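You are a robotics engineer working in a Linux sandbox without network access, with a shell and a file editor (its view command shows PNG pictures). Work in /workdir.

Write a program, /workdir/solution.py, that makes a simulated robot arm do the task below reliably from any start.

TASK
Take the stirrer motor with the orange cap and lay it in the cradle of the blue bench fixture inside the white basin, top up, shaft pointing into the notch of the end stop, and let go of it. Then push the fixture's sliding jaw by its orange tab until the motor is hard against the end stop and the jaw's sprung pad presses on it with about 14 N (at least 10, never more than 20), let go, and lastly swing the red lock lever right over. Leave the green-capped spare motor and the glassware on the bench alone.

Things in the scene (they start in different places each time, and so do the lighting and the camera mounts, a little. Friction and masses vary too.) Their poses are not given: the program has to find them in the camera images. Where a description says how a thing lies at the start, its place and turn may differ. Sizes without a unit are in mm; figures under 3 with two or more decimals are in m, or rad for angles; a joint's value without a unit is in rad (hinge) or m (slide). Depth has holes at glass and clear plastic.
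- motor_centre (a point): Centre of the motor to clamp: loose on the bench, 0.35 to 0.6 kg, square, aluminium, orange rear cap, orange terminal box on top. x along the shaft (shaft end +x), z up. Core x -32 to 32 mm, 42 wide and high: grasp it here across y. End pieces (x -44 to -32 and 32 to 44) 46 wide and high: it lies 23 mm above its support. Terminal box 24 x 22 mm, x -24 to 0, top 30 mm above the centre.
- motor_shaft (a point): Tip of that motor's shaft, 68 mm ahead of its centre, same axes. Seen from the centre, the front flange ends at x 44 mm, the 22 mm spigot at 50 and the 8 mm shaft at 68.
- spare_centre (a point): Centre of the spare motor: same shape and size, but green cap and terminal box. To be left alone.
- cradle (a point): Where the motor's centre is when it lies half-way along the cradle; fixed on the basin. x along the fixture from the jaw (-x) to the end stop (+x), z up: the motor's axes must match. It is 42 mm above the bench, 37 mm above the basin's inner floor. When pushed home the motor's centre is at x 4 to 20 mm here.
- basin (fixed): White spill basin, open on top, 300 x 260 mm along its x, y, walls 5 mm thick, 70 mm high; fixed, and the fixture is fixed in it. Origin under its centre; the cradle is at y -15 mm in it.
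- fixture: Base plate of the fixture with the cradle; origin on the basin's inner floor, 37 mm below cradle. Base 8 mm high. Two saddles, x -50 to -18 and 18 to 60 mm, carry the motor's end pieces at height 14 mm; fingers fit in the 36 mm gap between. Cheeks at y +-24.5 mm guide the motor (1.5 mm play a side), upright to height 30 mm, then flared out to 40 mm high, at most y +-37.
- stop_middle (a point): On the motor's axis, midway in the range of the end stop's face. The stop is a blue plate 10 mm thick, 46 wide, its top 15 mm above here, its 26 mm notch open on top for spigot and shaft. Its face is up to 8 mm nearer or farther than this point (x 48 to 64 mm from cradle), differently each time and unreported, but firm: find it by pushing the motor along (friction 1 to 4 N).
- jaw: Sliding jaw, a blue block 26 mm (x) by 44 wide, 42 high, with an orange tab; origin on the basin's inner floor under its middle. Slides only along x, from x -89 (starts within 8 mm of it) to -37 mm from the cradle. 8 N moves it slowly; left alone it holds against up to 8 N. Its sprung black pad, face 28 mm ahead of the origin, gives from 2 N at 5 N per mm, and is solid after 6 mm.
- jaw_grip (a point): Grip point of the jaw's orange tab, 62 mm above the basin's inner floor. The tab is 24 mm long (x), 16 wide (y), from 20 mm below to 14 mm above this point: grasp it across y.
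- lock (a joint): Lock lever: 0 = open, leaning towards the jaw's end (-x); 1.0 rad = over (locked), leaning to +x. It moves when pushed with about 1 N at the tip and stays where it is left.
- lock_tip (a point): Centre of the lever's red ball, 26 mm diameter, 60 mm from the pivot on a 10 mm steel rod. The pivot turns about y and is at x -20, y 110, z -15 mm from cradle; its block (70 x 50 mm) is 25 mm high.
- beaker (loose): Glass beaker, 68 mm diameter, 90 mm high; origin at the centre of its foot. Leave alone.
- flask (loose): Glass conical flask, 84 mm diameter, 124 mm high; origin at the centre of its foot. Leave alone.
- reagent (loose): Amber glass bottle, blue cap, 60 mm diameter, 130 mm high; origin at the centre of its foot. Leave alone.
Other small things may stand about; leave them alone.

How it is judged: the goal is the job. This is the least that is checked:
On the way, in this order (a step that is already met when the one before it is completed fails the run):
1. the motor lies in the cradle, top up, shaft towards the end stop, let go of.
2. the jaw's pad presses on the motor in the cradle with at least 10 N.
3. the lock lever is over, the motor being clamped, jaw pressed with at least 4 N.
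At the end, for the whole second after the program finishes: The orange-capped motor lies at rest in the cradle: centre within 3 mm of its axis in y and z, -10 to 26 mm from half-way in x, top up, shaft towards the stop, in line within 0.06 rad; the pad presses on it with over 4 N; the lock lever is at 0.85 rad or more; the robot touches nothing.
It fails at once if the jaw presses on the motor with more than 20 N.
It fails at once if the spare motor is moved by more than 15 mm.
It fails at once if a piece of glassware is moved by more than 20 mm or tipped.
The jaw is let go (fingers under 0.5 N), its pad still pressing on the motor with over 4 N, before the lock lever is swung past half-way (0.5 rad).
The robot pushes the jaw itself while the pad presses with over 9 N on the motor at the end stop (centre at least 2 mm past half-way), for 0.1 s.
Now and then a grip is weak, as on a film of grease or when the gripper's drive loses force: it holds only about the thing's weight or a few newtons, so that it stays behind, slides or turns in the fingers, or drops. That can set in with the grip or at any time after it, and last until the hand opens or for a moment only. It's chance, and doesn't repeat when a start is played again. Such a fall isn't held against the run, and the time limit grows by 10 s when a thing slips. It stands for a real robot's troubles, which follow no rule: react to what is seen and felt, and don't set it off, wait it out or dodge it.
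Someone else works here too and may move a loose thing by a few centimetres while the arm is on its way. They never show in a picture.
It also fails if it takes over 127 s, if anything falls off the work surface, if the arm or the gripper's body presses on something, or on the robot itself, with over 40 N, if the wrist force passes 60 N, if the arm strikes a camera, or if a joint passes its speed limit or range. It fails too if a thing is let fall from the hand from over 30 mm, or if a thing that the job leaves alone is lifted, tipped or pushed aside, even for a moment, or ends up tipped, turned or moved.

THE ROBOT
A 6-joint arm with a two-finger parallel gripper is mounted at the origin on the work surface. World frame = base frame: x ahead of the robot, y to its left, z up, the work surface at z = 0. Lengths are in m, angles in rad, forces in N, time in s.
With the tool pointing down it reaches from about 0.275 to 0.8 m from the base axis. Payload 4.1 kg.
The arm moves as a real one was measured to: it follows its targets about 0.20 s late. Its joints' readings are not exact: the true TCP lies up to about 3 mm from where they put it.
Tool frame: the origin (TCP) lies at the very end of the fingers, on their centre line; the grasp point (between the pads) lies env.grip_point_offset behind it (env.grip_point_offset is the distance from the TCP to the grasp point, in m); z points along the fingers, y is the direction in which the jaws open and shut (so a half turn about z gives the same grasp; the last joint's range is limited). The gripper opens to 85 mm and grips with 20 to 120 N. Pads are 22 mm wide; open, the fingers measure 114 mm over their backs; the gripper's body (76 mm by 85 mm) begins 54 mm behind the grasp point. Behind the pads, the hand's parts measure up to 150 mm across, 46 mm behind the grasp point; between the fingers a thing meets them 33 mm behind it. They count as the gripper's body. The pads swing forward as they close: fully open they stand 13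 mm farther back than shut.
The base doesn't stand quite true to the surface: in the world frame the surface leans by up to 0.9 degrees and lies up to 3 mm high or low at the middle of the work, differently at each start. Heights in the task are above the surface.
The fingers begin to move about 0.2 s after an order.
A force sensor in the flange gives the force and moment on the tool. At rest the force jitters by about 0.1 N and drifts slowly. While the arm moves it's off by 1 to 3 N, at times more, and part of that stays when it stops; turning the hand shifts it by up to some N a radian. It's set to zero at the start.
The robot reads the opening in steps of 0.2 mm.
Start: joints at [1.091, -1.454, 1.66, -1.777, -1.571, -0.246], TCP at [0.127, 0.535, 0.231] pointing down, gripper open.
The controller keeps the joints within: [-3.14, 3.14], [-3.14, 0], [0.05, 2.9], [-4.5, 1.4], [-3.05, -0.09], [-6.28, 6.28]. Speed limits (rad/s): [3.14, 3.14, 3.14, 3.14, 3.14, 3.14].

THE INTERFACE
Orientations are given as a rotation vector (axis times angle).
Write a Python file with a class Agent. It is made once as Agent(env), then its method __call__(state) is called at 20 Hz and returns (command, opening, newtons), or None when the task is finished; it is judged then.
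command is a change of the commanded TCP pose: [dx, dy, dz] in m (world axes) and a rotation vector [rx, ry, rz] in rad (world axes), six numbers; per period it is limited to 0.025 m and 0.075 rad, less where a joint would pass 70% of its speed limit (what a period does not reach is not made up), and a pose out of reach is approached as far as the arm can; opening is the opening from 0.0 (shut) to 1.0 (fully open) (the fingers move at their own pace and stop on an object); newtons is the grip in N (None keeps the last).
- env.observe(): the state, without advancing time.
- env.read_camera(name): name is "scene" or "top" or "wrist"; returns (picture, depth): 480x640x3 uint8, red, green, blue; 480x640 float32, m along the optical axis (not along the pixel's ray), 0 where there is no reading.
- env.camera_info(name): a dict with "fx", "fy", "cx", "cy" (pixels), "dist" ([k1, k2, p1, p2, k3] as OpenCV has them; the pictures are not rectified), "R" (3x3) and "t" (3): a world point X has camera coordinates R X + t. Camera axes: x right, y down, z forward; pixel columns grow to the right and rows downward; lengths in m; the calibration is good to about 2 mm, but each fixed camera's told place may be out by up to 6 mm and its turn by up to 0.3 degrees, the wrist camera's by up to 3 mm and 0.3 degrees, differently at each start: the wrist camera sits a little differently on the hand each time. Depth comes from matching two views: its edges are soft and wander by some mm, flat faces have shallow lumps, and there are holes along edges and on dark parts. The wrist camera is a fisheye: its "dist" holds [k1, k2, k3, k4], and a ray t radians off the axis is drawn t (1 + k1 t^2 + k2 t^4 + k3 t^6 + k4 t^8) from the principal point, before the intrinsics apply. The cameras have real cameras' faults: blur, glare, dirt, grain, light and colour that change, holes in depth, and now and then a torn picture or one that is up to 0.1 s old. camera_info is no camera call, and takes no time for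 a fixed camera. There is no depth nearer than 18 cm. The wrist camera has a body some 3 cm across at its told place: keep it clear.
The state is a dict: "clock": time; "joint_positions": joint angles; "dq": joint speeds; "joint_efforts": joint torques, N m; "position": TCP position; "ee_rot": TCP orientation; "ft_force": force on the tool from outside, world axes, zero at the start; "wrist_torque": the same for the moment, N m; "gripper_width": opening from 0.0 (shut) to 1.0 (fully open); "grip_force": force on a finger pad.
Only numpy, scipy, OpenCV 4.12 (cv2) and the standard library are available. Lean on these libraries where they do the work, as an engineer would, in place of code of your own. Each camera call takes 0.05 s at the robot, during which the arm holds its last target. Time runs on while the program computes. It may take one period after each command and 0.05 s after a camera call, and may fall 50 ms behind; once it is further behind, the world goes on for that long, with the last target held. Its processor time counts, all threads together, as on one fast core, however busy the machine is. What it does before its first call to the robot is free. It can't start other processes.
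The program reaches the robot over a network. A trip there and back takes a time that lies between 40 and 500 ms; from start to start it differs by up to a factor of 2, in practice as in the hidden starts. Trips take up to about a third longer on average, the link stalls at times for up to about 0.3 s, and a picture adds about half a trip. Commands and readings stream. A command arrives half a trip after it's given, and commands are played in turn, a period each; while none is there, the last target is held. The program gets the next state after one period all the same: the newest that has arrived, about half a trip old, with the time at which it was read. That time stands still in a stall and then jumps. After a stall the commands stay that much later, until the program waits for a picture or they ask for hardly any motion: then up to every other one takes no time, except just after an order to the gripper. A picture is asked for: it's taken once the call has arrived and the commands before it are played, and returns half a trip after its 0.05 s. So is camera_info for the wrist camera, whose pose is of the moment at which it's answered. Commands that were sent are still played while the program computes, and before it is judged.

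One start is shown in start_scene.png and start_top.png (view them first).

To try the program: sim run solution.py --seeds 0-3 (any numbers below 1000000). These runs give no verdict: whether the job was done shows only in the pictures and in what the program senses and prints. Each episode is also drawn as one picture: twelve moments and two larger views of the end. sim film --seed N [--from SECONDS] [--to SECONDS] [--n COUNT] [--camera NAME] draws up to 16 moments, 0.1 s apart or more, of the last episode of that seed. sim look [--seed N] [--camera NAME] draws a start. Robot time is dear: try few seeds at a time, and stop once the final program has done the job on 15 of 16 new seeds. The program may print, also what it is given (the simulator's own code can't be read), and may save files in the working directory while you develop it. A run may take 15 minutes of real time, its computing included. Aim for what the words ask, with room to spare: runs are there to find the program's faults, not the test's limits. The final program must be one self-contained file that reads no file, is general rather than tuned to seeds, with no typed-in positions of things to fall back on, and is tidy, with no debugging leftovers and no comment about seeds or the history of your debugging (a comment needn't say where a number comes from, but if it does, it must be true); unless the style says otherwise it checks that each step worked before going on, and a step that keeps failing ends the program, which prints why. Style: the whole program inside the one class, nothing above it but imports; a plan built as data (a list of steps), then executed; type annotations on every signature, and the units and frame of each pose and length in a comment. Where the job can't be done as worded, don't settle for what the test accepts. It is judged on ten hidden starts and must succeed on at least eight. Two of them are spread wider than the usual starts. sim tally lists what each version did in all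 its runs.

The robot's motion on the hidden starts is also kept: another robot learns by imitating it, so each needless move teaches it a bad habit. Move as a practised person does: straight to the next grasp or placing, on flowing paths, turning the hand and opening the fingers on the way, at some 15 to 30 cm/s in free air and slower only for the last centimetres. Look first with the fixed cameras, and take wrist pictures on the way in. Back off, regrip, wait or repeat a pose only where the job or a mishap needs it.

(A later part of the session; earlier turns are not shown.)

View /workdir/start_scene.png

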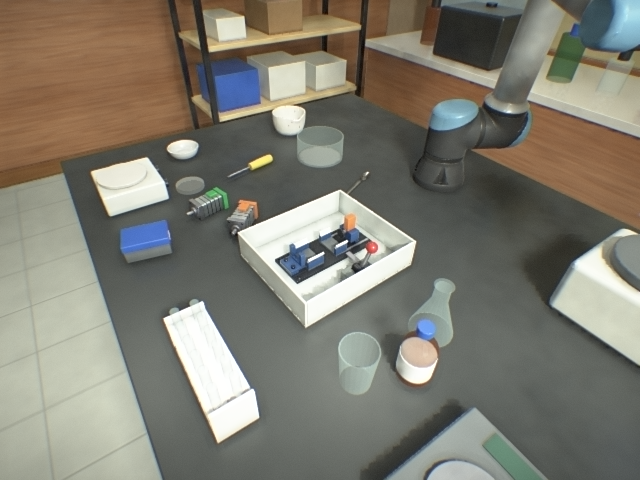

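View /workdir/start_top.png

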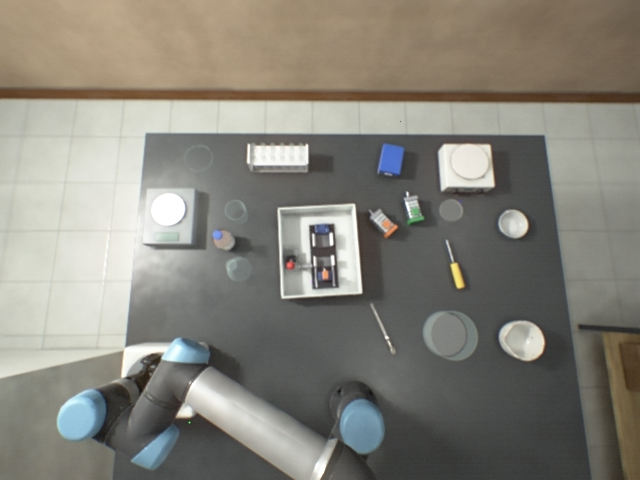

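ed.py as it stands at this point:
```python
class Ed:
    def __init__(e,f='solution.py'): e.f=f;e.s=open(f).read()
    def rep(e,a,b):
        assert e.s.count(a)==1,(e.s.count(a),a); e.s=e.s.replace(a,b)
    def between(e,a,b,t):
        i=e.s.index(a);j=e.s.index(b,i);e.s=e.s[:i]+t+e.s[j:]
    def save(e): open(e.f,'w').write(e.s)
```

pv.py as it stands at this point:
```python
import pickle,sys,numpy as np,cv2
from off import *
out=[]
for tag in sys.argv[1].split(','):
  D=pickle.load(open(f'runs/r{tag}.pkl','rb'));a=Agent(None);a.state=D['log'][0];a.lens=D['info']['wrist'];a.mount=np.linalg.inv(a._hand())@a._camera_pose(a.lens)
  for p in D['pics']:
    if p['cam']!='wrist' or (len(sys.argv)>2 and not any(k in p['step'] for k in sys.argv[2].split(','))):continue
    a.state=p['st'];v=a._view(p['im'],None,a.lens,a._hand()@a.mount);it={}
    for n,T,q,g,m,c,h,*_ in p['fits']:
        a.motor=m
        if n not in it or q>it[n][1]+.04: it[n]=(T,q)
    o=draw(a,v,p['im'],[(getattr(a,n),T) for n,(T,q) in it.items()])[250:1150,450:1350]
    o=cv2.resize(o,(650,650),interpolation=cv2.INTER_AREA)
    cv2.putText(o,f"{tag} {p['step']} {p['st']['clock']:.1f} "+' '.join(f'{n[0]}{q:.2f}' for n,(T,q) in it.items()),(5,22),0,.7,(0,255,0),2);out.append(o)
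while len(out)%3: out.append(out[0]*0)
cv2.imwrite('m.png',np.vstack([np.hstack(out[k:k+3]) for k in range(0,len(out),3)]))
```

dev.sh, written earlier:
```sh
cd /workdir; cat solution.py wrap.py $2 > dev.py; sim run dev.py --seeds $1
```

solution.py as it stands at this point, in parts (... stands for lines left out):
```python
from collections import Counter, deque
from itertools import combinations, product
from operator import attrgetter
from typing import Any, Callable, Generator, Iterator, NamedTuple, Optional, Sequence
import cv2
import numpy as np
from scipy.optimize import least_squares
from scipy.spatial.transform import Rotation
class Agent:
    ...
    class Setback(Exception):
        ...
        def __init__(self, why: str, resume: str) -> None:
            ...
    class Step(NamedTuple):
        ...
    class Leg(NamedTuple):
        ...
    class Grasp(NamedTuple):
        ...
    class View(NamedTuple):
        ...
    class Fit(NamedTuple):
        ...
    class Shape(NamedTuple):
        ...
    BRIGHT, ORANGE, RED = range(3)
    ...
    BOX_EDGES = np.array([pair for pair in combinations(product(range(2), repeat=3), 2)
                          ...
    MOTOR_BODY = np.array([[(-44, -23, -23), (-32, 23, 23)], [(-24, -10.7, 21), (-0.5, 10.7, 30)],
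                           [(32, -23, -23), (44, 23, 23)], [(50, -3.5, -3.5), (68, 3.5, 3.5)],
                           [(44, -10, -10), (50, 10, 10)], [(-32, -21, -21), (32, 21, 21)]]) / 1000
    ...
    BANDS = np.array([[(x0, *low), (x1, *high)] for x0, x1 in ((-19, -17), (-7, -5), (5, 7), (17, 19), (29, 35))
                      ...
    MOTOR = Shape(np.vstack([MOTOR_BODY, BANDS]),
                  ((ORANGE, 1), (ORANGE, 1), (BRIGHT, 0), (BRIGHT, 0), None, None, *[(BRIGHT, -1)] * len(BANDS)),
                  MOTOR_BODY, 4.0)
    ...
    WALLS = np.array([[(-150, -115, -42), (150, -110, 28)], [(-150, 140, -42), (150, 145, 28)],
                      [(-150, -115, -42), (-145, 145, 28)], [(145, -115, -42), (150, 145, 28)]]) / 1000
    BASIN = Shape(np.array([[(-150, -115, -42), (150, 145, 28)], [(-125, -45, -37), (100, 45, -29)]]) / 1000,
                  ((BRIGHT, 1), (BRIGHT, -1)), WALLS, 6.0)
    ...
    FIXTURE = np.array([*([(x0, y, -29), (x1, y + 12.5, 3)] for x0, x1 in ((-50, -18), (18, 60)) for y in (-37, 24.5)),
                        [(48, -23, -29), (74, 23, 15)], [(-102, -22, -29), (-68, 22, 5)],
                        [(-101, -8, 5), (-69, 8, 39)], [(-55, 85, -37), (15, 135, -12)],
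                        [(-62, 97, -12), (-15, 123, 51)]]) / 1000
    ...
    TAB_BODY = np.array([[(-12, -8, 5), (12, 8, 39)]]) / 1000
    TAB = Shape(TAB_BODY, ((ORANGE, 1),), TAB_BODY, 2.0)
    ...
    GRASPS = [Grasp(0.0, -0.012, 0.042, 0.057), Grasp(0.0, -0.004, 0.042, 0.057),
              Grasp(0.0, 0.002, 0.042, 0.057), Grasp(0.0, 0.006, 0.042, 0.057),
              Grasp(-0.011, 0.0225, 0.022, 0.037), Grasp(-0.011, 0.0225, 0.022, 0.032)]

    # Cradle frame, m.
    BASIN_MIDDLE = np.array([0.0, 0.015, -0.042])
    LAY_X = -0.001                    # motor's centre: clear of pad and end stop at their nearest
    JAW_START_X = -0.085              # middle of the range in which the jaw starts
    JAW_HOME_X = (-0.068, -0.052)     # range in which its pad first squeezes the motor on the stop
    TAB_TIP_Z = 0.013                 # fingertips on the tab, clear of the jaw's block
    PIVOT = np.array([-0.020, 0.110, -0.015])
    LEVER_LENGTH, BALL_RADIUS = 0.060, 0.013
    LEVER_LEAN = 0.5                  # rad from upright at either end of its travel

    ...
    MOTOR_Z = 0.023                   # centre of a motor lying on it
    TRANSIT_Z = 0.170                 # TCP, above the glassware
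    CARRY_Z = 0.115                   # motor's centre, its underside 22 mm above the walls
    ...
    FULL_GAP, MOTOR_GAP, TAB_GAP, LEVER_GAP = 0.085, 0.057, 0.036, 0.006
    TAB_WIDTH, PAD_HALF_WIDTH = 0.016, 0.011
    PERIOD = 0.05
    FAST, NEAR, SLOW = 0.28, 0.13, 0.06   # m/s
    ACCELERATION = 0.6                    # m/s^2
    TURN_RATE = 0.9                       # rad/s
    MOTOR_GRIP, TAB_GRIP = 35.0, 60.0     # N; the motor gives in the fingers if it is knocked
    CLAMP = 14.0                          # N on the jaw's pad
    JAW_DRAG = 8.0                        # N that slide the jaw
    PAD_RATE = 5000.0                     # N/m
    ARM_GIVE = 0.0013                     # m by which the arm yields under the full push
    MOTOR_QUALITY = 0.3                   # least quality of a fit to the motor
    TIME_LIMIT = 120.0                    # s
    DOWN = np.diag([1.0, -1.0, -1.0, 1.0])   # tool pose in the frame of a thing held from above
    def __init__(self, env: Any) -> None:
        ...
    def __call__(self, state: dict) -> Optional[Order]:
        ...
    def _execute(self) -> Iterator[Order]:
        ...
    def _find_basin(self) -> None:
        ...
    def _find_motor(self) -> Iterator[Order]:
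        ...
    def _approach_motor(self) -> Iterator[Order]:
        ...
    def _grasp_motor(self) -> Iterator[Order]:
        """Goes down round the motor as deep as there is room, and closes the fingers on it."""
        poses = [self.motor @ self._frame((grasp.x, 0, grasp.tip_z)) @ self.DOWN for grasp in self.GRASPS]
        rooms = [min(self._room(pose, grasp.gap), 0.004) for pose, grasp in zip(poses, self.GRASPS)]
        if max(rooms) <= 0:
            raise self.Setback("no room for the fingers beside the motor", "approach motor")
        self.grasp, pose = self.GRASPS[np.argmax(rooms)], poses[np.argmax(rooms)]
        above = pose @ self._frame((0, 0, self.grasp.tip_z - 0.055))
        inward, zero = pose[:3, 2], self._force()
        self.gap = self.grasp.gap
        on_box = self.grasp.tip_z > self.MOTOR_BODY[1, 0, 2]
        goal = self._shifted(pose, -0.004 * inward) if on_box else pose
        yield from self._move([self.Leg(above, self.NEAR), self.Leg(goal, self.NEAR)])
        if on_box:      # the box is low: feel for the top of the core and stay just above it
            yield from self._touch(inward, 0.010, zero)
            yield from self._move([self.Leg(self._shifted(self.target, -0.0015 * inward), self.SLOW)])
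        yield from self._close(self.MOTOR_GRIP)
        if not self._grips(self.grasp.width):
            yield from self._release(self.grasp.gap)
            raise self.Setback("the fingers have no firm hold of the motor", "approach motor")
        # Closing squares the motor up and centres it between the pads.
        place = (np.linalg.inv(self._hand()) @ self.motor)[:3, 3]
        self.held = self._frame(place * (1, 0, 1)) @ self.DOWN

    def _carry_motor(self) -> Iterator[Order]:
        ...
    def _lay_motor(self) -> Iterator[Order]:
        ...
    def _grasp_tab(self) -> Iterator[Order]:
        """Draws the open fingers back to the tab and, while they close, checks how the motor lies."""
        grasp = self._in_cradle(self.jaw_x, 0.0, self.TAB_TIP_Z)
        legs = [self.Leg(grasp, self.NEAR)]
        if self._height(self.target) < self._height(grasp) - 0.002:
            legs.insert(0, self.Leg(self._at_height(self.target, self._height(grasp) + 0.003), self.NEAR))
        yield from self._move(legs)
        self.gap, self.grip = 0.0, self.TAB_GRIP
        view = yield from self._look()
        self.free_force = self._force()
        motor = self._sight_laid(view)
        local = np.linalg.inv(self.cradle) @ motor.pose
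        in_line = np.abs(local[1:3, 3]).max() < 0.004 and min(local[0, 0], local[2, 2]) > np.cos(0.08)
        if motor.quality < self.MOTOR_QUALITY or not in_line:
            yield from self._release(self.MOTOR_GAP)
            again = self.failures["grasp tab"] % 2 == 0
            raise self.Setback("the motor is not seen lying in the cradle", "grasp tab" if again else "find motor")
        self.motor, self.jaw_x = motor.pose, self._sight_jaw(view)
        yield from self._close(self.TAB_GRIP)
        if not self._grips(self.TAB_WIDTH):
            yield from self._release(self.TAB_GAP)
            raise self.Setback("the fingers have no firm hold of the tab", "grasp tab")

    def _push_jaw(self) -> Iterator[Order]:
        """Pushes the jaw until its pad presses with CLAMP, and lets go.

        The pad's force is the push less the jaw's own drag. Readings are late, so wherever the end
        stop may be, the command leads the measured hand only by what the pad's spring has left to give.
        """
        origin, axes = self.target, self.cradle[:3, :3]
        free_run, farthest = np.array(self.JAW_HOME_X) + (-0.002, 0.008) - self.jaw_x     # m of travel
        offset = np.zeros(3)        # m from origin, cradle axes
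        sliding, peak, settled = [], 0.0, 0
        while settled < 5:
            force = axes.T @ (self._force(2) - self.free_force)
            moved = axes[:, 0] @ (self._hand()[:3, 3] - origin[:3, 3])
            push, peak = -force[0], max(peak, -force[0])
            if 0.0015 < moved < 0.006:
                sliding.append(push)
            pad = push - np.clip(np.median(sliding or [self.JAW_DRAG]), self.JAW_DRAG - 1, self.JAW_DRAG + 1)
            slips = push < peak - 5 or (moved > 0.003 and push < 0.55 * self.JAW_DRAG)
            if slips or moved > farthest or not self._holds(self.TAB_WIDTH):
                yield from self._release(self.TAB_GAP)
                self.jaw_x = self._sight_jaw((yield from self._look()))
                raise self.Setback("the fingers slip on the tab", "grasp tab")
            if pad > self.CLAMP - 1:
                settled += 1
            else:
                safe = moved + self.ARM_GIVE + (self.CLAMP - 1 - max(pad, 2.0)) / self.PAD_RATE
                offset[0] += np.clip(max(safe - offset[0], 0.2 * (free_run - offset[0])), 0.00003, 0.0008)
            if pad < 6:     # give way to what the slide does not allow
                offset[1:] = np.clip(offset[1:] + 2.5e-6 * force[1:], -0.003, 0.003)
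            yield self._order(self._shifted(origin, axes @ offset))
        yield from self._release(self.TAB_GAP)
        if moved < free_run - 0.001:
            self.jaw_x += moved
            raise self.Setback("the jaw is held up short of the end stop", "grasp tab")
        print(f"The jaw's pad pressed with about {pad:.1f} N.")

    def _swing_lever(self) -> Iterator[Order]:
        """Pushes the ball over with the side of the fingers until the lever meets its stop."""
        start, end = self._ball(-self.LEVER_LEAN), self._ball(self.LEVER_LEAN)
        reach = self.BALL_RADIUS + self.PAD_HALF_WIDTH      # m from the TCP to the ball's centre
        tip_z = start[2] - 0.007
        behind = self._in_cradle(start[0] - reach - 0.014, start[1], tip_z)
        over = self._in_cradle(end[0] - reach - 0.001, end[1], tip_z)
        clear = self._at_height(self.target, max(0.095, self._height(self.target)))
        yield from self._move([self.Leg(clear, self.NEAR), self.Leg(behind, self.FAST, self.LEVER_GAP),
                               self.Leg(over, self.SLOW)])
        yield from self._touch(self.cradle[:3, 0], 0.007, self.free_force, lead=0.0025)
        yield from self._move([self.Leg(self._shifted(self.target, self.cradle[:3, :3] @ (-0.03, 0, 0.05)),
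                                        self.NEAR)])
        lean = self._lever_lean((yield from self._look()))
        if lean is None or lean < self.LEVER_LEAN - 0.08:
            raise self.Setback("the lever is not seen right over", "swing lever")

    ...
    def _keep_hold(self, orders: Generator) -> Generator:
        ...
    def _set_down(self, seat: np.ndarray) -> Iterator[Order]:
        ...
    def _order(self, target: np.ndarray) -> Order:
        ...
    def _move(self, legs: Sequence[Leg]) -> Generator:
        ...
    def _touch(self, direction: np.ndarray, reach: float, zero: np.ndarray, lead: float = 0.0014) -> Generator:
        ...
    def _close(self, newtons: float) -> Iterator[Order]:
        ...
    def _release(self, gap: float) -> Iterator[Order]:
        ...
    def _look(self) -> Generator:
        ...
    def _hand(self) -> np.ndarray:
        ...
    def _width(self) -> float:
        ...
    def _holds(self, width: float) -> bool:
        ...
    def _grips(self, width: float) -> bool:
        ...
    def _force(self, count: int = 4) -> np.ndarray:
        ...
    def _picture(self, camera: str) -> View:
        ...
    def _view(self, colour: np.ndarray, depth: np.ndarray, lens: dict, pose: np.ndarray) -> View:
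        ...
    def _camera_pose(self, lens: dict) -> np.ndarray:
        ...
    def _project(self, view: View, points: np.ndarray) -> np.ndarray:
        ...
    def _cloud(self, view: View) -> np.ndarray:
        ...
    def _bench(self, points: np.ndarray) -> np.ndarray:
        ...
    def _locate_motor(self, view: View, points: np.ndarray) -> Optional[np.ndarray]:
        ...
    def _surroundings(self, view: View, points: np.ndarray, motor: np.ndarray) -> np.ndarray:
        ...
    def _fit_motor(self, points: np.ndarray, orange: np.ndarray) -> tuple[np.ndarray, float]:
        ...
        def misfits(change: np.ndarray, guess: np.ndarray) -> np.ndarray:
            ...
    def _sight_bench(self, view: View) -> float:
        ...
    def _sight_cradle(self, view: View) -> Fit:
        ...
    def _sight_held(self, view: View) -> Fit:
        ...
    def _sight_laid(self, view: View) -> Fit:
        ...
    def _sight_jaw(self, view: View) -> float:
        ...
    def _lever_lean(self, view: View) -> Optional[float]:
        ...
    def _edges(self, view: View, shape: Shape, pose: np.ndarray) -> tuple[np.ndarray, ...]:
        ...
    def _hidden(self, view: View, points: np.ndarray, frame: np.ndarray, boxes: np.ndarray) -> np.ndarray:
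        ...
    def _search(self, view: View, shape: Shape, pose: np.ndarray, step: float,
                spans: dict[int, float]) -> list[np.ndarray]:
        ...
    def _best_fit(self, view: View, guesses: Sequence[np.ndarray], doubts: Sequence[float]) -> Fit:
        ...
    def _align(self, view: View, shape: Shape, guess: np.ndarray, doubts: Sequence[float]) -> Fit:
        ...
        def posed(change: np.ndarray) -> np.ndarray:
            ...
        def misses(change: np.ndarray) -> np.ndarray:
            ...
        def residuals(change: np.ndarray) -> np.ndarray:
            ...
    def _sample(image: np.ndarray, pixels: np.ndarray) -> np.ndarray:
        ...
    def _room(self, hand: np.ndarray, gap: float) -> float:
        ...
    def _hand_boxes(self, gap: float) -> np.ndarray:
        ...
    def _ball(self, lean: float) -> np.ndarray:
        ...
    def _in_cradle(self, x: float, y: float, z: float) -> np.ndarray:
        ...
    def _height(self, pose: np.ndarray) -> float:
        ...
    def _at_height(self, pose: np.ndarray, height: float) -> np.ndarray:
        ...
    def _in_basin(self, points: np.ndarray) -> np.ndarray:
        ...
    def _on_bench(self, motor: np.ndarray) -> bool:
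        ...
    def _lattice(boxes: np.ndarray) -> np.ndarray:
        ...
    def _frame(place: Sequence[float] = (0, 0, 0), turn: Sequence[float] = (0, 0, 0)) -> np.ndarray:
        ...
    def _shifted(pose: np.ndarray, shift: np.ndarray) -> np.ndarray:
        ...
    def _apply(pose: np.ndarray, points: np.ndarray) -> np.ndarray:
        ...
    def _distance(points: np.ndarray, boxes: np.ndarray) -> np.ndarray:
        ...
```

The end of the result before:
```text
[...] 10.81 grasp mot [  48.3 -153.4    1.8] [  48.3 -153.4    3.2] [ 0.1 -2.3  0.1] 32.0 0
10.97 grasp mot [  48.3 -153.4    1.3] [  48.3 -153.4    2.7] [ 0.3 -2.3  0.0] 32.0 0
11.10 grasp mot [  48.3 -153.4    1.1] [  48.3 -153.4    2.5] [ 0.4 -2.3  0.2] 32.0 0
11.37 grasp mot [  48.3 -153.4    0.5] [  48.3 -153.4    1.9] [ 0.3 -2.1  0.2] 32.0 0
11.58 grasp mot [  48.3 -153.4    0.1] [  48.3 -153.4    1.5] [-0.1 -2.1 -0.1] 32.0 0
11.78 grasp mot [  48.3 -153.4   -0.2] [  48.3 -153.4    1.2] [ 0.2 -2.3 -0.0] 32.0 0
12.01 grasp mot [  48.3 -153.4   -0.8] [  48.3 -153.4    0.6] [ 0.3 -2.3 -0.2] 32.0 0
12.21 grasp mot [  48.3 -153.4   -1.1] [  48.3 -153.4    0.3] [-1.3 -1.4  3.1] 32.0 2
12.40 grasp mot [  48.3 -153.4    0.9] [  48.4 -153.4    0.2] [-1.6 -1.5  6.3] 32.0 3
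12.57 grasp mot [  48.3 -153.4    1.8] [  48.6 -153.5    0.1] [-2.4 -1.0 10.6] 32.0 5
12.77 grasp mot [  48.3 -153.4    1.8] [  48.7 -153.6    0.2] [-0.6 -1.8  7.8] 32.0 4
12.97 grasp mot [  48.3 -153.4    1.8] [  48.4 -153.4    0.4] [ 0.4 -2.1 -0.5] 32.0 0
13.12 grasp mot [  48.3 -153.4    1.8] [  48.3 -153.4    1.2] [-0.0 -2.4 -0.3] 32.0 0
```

```bash
cd /workdir; python3 - <<'E'
from ed import Ed
e=Ed()
e.rep("        self.motor, self.jaw_x = motor.pose, self._sight_jaw(view)\n","")
e.rep("JAW_START_X = -0.085              # middle of the range in which the jaw starts","JAW_START_X, JAW_DOUBT = -0.085, 0.004    # middle and half-width of the range in which the jaw starts")
e.rep("        free_run, farthest = np.array(self.JAW_HOME_X) + (-0.002, 0.008) - self.jaw_x     # m of travel\n",
"""        free_run = self.JAW_HOME_X[0] - self.jaw_x - self.JAW_DOUBT      # m of travel before it can be home
        farthest = self.JAW_HOME_X[1] - self.jaw_x + self.JAW_DOUBT + 0.005
""")
e.rep("if moved < free_run - 0.001:","if moved < free_run - 0.002:")
e.rep("end[0] - reach - 0.001,","end[0] - reach,")
e.rep("self._shifted(pose, -0.004 * inward)","self._shifted(pose, -0.002 * inward)")
e.rep("self._touch(inward, 0.010, zero)","self._touch(inward, 0.009, zero, lead=0.002)")
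e.save()
E
bash dev.sh 6-13
```

```text
seed 6: ran (29.88 s, 0.62 s of it while the program computed)
  peaks (forces smoothed over 0.04 s; joint_speed as a share of its limit): {'wrist_N': 25.34, 'joint_speed': 0.29}
  printed:
    tag 10826
    The jaw's pad pressed with about 13.5 N.
    Done after 28.4 s.
seed 7: ran (29.79 s, 0.62 s of it while the program computed)
  peaks (forces smoothed over 0.04 s; joint_speed as a share of its limit): {'wrist_N': 25.11, 'joint_speed': 0.32}
  printed:
    tag 7836
    The jaw's pad pressed with about 13.5 N.
    Done after 28.3 s.
seed 8: ran (27.1 s, 0.65 s of it while the program computed)
  peaks (forces smoothed over 0.04 s; joint_speed as a share of its limit): {'wrist_N': 25.27, 'joint_speed': 0.22}; upsets: ['motor was moved 16 mm at 4.6 s']
  printed:
    tag 9603
    The jaw's pad pressed with about 13.5 N.
    Done after 25.6 s.
seed 9: ran (31.24 s, 0.59 s of it while the program computed)
  peaks (forces smoothed over 0.04 s; joint_speed as a share of its limit): {'wrist_N': 24.71, 'joint_speed': 0.27}; upsets: ['motor was moved 22 mm at 5.2 s']
  printed:
    tag 13886
    The jaw's pad pressed with about 13.3 N.
    Done after 29.7 s.
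seed 10: ran (29.22 s, 0.68 s of it while the program computed)
  peaks (forces smoothed over 0.04 s; joint_speed as a share of its limit): {'wrist_N': 24.92, 'joint_speed': 0.25}
  printed:
    tag 10041
    The jaw's pad pressed with about 13.6 N.
    Done after 27.8 s.
seed 11: ran (27.29 s, 0.71 s of it while the program computed)
  peaks (forces smoothed over 0.04 s; joint_speed as a share of its limit): {'wrist_N': 25.56, 'joint_speed': 0.27}
  printed:
    tag 14297
    The jaw's pad pressed with about 13.5 N.
    Done after 25.9 s.
seed 12: ran (26.96 s, 0.61 s of it while the program computed)
  peaks (forces smoothed over 0.04 s; joint_speed as a share of its limit): {'wrist_N': 25.78, 'joint_speed': 0.24}
  printed:
    tag 11761
    The jaw's pad pressed with about 13.7 N.
    Done after 25.5 s.
seed 13: ran (29.2 s, 0.67 s of it while the program computed)
  peaks (forces smoothed over 0.04 s; joint_speed as a share of its limit): {'wrist_N': 25.87, 'joint_speed': 0.21}; upsets: ['motor was moved 32 mm at 4.3 s']
  printed:
    tag 13603
    The jaw's pad pressed with about 13.2 N.
    Done after 27.8 s.
seed 6 drawn, picture: /workdir/pics/film_23_6.png
seed 7 drawn, picture: /workdir/pics/film_23_7.png
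seed 8 drawn, picture: /workdir/pics/film_23_8.png
seed 9 drawn, picture: /workdir/pics/film_23_9.png
seed 10 drawn, picture: /workdir/pics/film_23_10.png
seed 11 drawn, picture: /workdir/pics/film_23_11.png
seed 12 drawn, picture: /workdir/pics/film_23_12.png
seed 13 drawn, picture: /workdir/pics/film_23_13.png
8 run
```

```bash
cd /workdir; python3 sm.py 10826,7836,9603,13886,10041,14297,11761,13603; python3 - <<'E'
import pickle,numpy as np
for tag,t in [(9603,4.6),(13886,5.2),(13603,4.3),(13141,4.5),(10935,5.3)]:
    D=pickle.load(open(f'/workdir/runs/r{tag}.pkl','rb'));L=D['log'];s=min(L,key=lambda s:abs(s['clock']-t))
    print(tag,(s['position']-s['motor'][:3,3]).round(3),[round(p['st']['clock'],1) for p in D['pics']][1])
E
python3 pv.py 10826,13886,13603 approach,lay,tab
```

View /workdir/m.png

```text
== 10826 grasp (0.0, -0.012, 0.042, 0.057) held [ -0.2   1.1 -11.2] end 27.875
  0.6 find basi B 0.87/54 [-0.2 -3.0 -1.6 -0.0 -0.0 -0.3]
  5.5 approach  M 0.73/83 [  87.7 -274.3  -19.8   -0.0   -0.0   26.2]
  10.0 lay motor M 0.59/74 [-1.6 -4.1 71.7 -0.0  0.0 -0.2] | B 0.89/96 [ 0.0  0.0  0.0  0.0 -0.0  0.0]
  14.9 grasp tab M 0.81/129 [-0.4  0.5 -0.1 -0.0  0.0  0.0]
  28.4 swing lev 
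  touch at [-1.2 -0.0  0.2] peak [-3.7 -1.8 14.0]
  push 8.5s travel 27.9 slide 10.2 late 10.1 first [0.1 0.2 0.1] max [-23.4  -2.9  10.2]
  final lean 0.54 motor [21.2  0.4 -1.6  0.0  0.0  0.1] 0.65 squeeze 1.0 mm 0.75
== 7836 grasp (0.0, -0.004, 0.042, 0.057) held [ 0.5 -0.7 -4.0] end 27.825
  0.7 find basi B 0.82/50 [-0.1 -3.7  0.2 -0.0 -0.0 -0.4]
  6.2 approach  M 0.69/76 [ 153.4 -352.8  -18.8   -0.0   -0.0   44.5]
  11.1 lay motor M 0.50/59 [-0.7 -3.0 73.6 -0.0  0.0 -0.4] | B 0.87/92 [ 0.0  0.0  0.0  0.0 -0.0 -0.0]
  15.9 grasp tab M 0.77/121 [-0.7  1.3 -0.0  0.0  0.2  0.1]
  28.3 swing lev 
  touch at [-1.2 -0.0  1.3] peak [-4.0 -1.2 20.3]
  push 7.1s travel 23.3 slide 9.2 late 9.6 first [ 0.0 -0.1  0.1] max [-23.2  -2.7  10.5]
  final lean 0.52 motor [12.5 -1.3 -2.8  0.0  0.2  0.1] 0.61 squeeze -0.0 mm 0.83
== 9603 grasp (0.0, -0.012, 0.042, 0.057) held [ -0.4  -1.1 -11.1] end 25.1
  0.7 find basi B 0.91/57 [ 1.0 -5.0  5.9 -0.0  0.0 -0.7]
  5.7 approach  M 0.66/71 [  -4.5 -198.5  -19.0   -0.0    0.0   -4.5] | B 0.65/50 [-0.8  1.0 -0.4 -0.0 -0.0 -0.2]
  10.0 lay motor M 0.50/58 [-2.1  2.1 72.2 -0.0  0.0 -0.2] | B 0.91/100 [ 0.0  0.0  0.0 -0.0  0.0  0.0]
  15.1 grasp tab M 0.79/125 [-0.0  0.4  0.5 -0.0  0.1 -0.2]
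  25.6 swing lev 
  touch at [-1.1  0.0 -0.1] peak [-2.8 -0.2 10.3]
  push 5.2s travel 16.7 slide 9.5 late 10.1 first [ 0.1 -0.1 -0.0] max [-23.1  -1.0  11.2]
  final lean 0.51 motor [ 7.7  0.3  1.0  0.0 -0.1  0.0] 0.64 squeeze 1.3 mm 0.77
== 13886 grasp (0.0, -0.004, 0.042, 0.057) held [-0.3  1.3 -3.1] end 29.0917
  0.9 find basi B 0.69/39 [11.0 -0.0 -1.5 -0.0  0.0 -0.9]
  6.5 approach  M 0.58/55 [-114.1 -373.8  -18.0   -0.0    0.0   31.9]
  11.7 lay motor M 0.50/56 [ 9.6 -1.3 73.6  0.0  0.1 -0.9] | B 0.89/91 [ 0.0 -0.0 -0.0 -0.0  0.0 -0.0]
  16.7 grasp tab M 0.76/117 [-0.7  0.9 -0.1  0.0 -0.0 -0.1]
  29.7 swing lev 
  touch at [-1.1  0.0  1.1] peak [-3.4 -0.1 16.6]
  push 7.9s travel 24.5 slide 9.2 late 9.3 first [-0.3 -0.5 -0.3] max [-22.9  -1.1   9.0]
  final lean 0.54 motor [18.2  0.0 -0.2 -0.0  0.1  0.0] 0.67 squeeze 1.2 mm 0.79
== 10041 grasp (0.0, -0.004, 0.042, 0.057) held [ 0.0 -1.6 -2.9] end 27.3
  0.6 find basi B 0.87/54 [ 2.1 -4.9  4.0  0.0  0.0 -0.7]
  6.1 approach  M 0.67/71 [  78.9 -362.3  -16.8    0.0    0.0   24.7]
  10.8 lay motor M 0.60/76 [ 1.0 -3.4 74.8 -0.0  0.1 -0.7] | B 0.87/89 [ 0.0  0.0  0.0  0.0 -0.0  0.0]
  15.5 grasp tab M 0.80/126 [-0.7  0.7 -0.3 -0.1  0.0 -0.2]
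  27.8 swing lev 
  touch at [-1.2 -0.0  0.5] peak [-1.8 -0.2 13.3]
  push 6.9s travel 26.4 slide 9.2 late 10.0 first [ 0.2 -0.1  0.2] max [-23.2  -3.2  10.5]
  final lean 0.51 motor [17.2  1.4  0.7 -0.1 -0.0  0.1] 0.66 squeeze 1.5 mm 0.78
== 14297 grasp (0.0, -0.012, 0.042, 0.057) held [ -0.3   0.8 -11.3] end 25.4333
  0.6 find basi B 0.76/45 [-2.8 -2.5  3.4  0.0  0.0 -0.6]
  5.5 approach  M 0.75/82 [  34.4 -393.1  -19.3    0.0    0.0   12.5]
  10.2 lay motor M 0.60/76 [-4.1 -3.5 72.5 -0.0  0.1 -0.6] | B 0.89/95 [-0.0  0.0  0.0 -0.0  0.0  0.0]
  14.5 grasp tab M 0.81/129 [-0.7  0.9  0.1 -0.1  0.0 -0.1]
  25.9 swing lev 
  touch at [-1.1 -0.0  0.4] peak [-3.2 -1.9 16.4]
  push 6.1s travel 22.1 slide 8.8 late 9.5 first [-0.5 -0.1  0.2] max [-22.9  -3.5  11.3]
  final lean 0.52 motor [ 9.5  0.2  1.2 -0.0  0.0  0.3] 0.69 squeeze 1.4 mm 0.72
== 11761 grasp (0.0, -0.012, 0.042, 0.057) held [  0.7   1.0 -10.2] end 25.0167
  0.6 find basi B 0.71/42 [ 0.9  0.8 -4.5 -0.0 -0.0 -0.9]
  5.6 approach  M 0.72/84 [  36.8 -271.3  -17.4   -0.0   -0.0   14.9]
  10.2 lay motor M 0.59/74 [ 0.4 -0.2 73.1 -0.0  0.1 -0.9] | B 0.91/99 [ 0.0  0.0  0.0 -0.0  0.0 -0.0]
  14.3 grasp tab M 0.73/111 [-1.2  1.2 -0.0 -0.1 -0.1 -0.3]
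  25.5 swing lev 
  touch at [-1.2 -0.1 16.8] peak [-3.1 -5.1 13.2]
  push 6.7s travel 19.8 slide 9.2 late 10.1 first [ 0.1 -0.2  0.3] max [-23.5  -3.7  10.7]
  final lean 0.55 motor [ 8.6  0.2 -1.7 -0.1  0.2  0.2] 0.65 squeeze 1.1 mm 0.88
== 13603 grasp (0.0, -0.012, 0.042, 0.057) held [ -0.6   2.4 -11.0] end 27.1667
  0.8 find basi B 0.88/55 [ 5.2  3.8  4.0 -0.0 -0.0 -0.5]
  6.0 approach  M 0.69/59 [ 157.7 -294.6  -17.6   -0.0   -0.0   -8.0]
  10.9 lay motor M 0.55/67 [ 3.6  1.4 74.1 -0.0  0.0 -0.5] | B 0.90/96 [ 0.0  0.0  0.0 -0.0 -0.0  0.0]
  16.0 grasp tab M 0.79/124 [-0.6  1.7 -0.2 -0.0  0.1 -0.3]
  27.8 swing lev 
  touch at [-1.1 -0.0  1.3] peak [-6.0 -1.9 23.5]
  push 6.7s travel 20.3 slide 8.9 late 9.3 first [0.4 0.5 0.2] max [-22.7  -3.0  11.5]
  final lean 0.54 motor [12.0  1.6  1.1  0.0  0.0  0.1] 0.68 squeeze 1.5 mm 0.79
9603 [-0.027  0.042  0.15 ] 5.7
13886 [-0.031  0.06   0.152] 6.5
13603 [-0.115  0.147  0.16 ] 6.0
13141 [-0.128  0.178  0.163] 6.5
10935 [-0.03   0.053  0.152] 6.6
```

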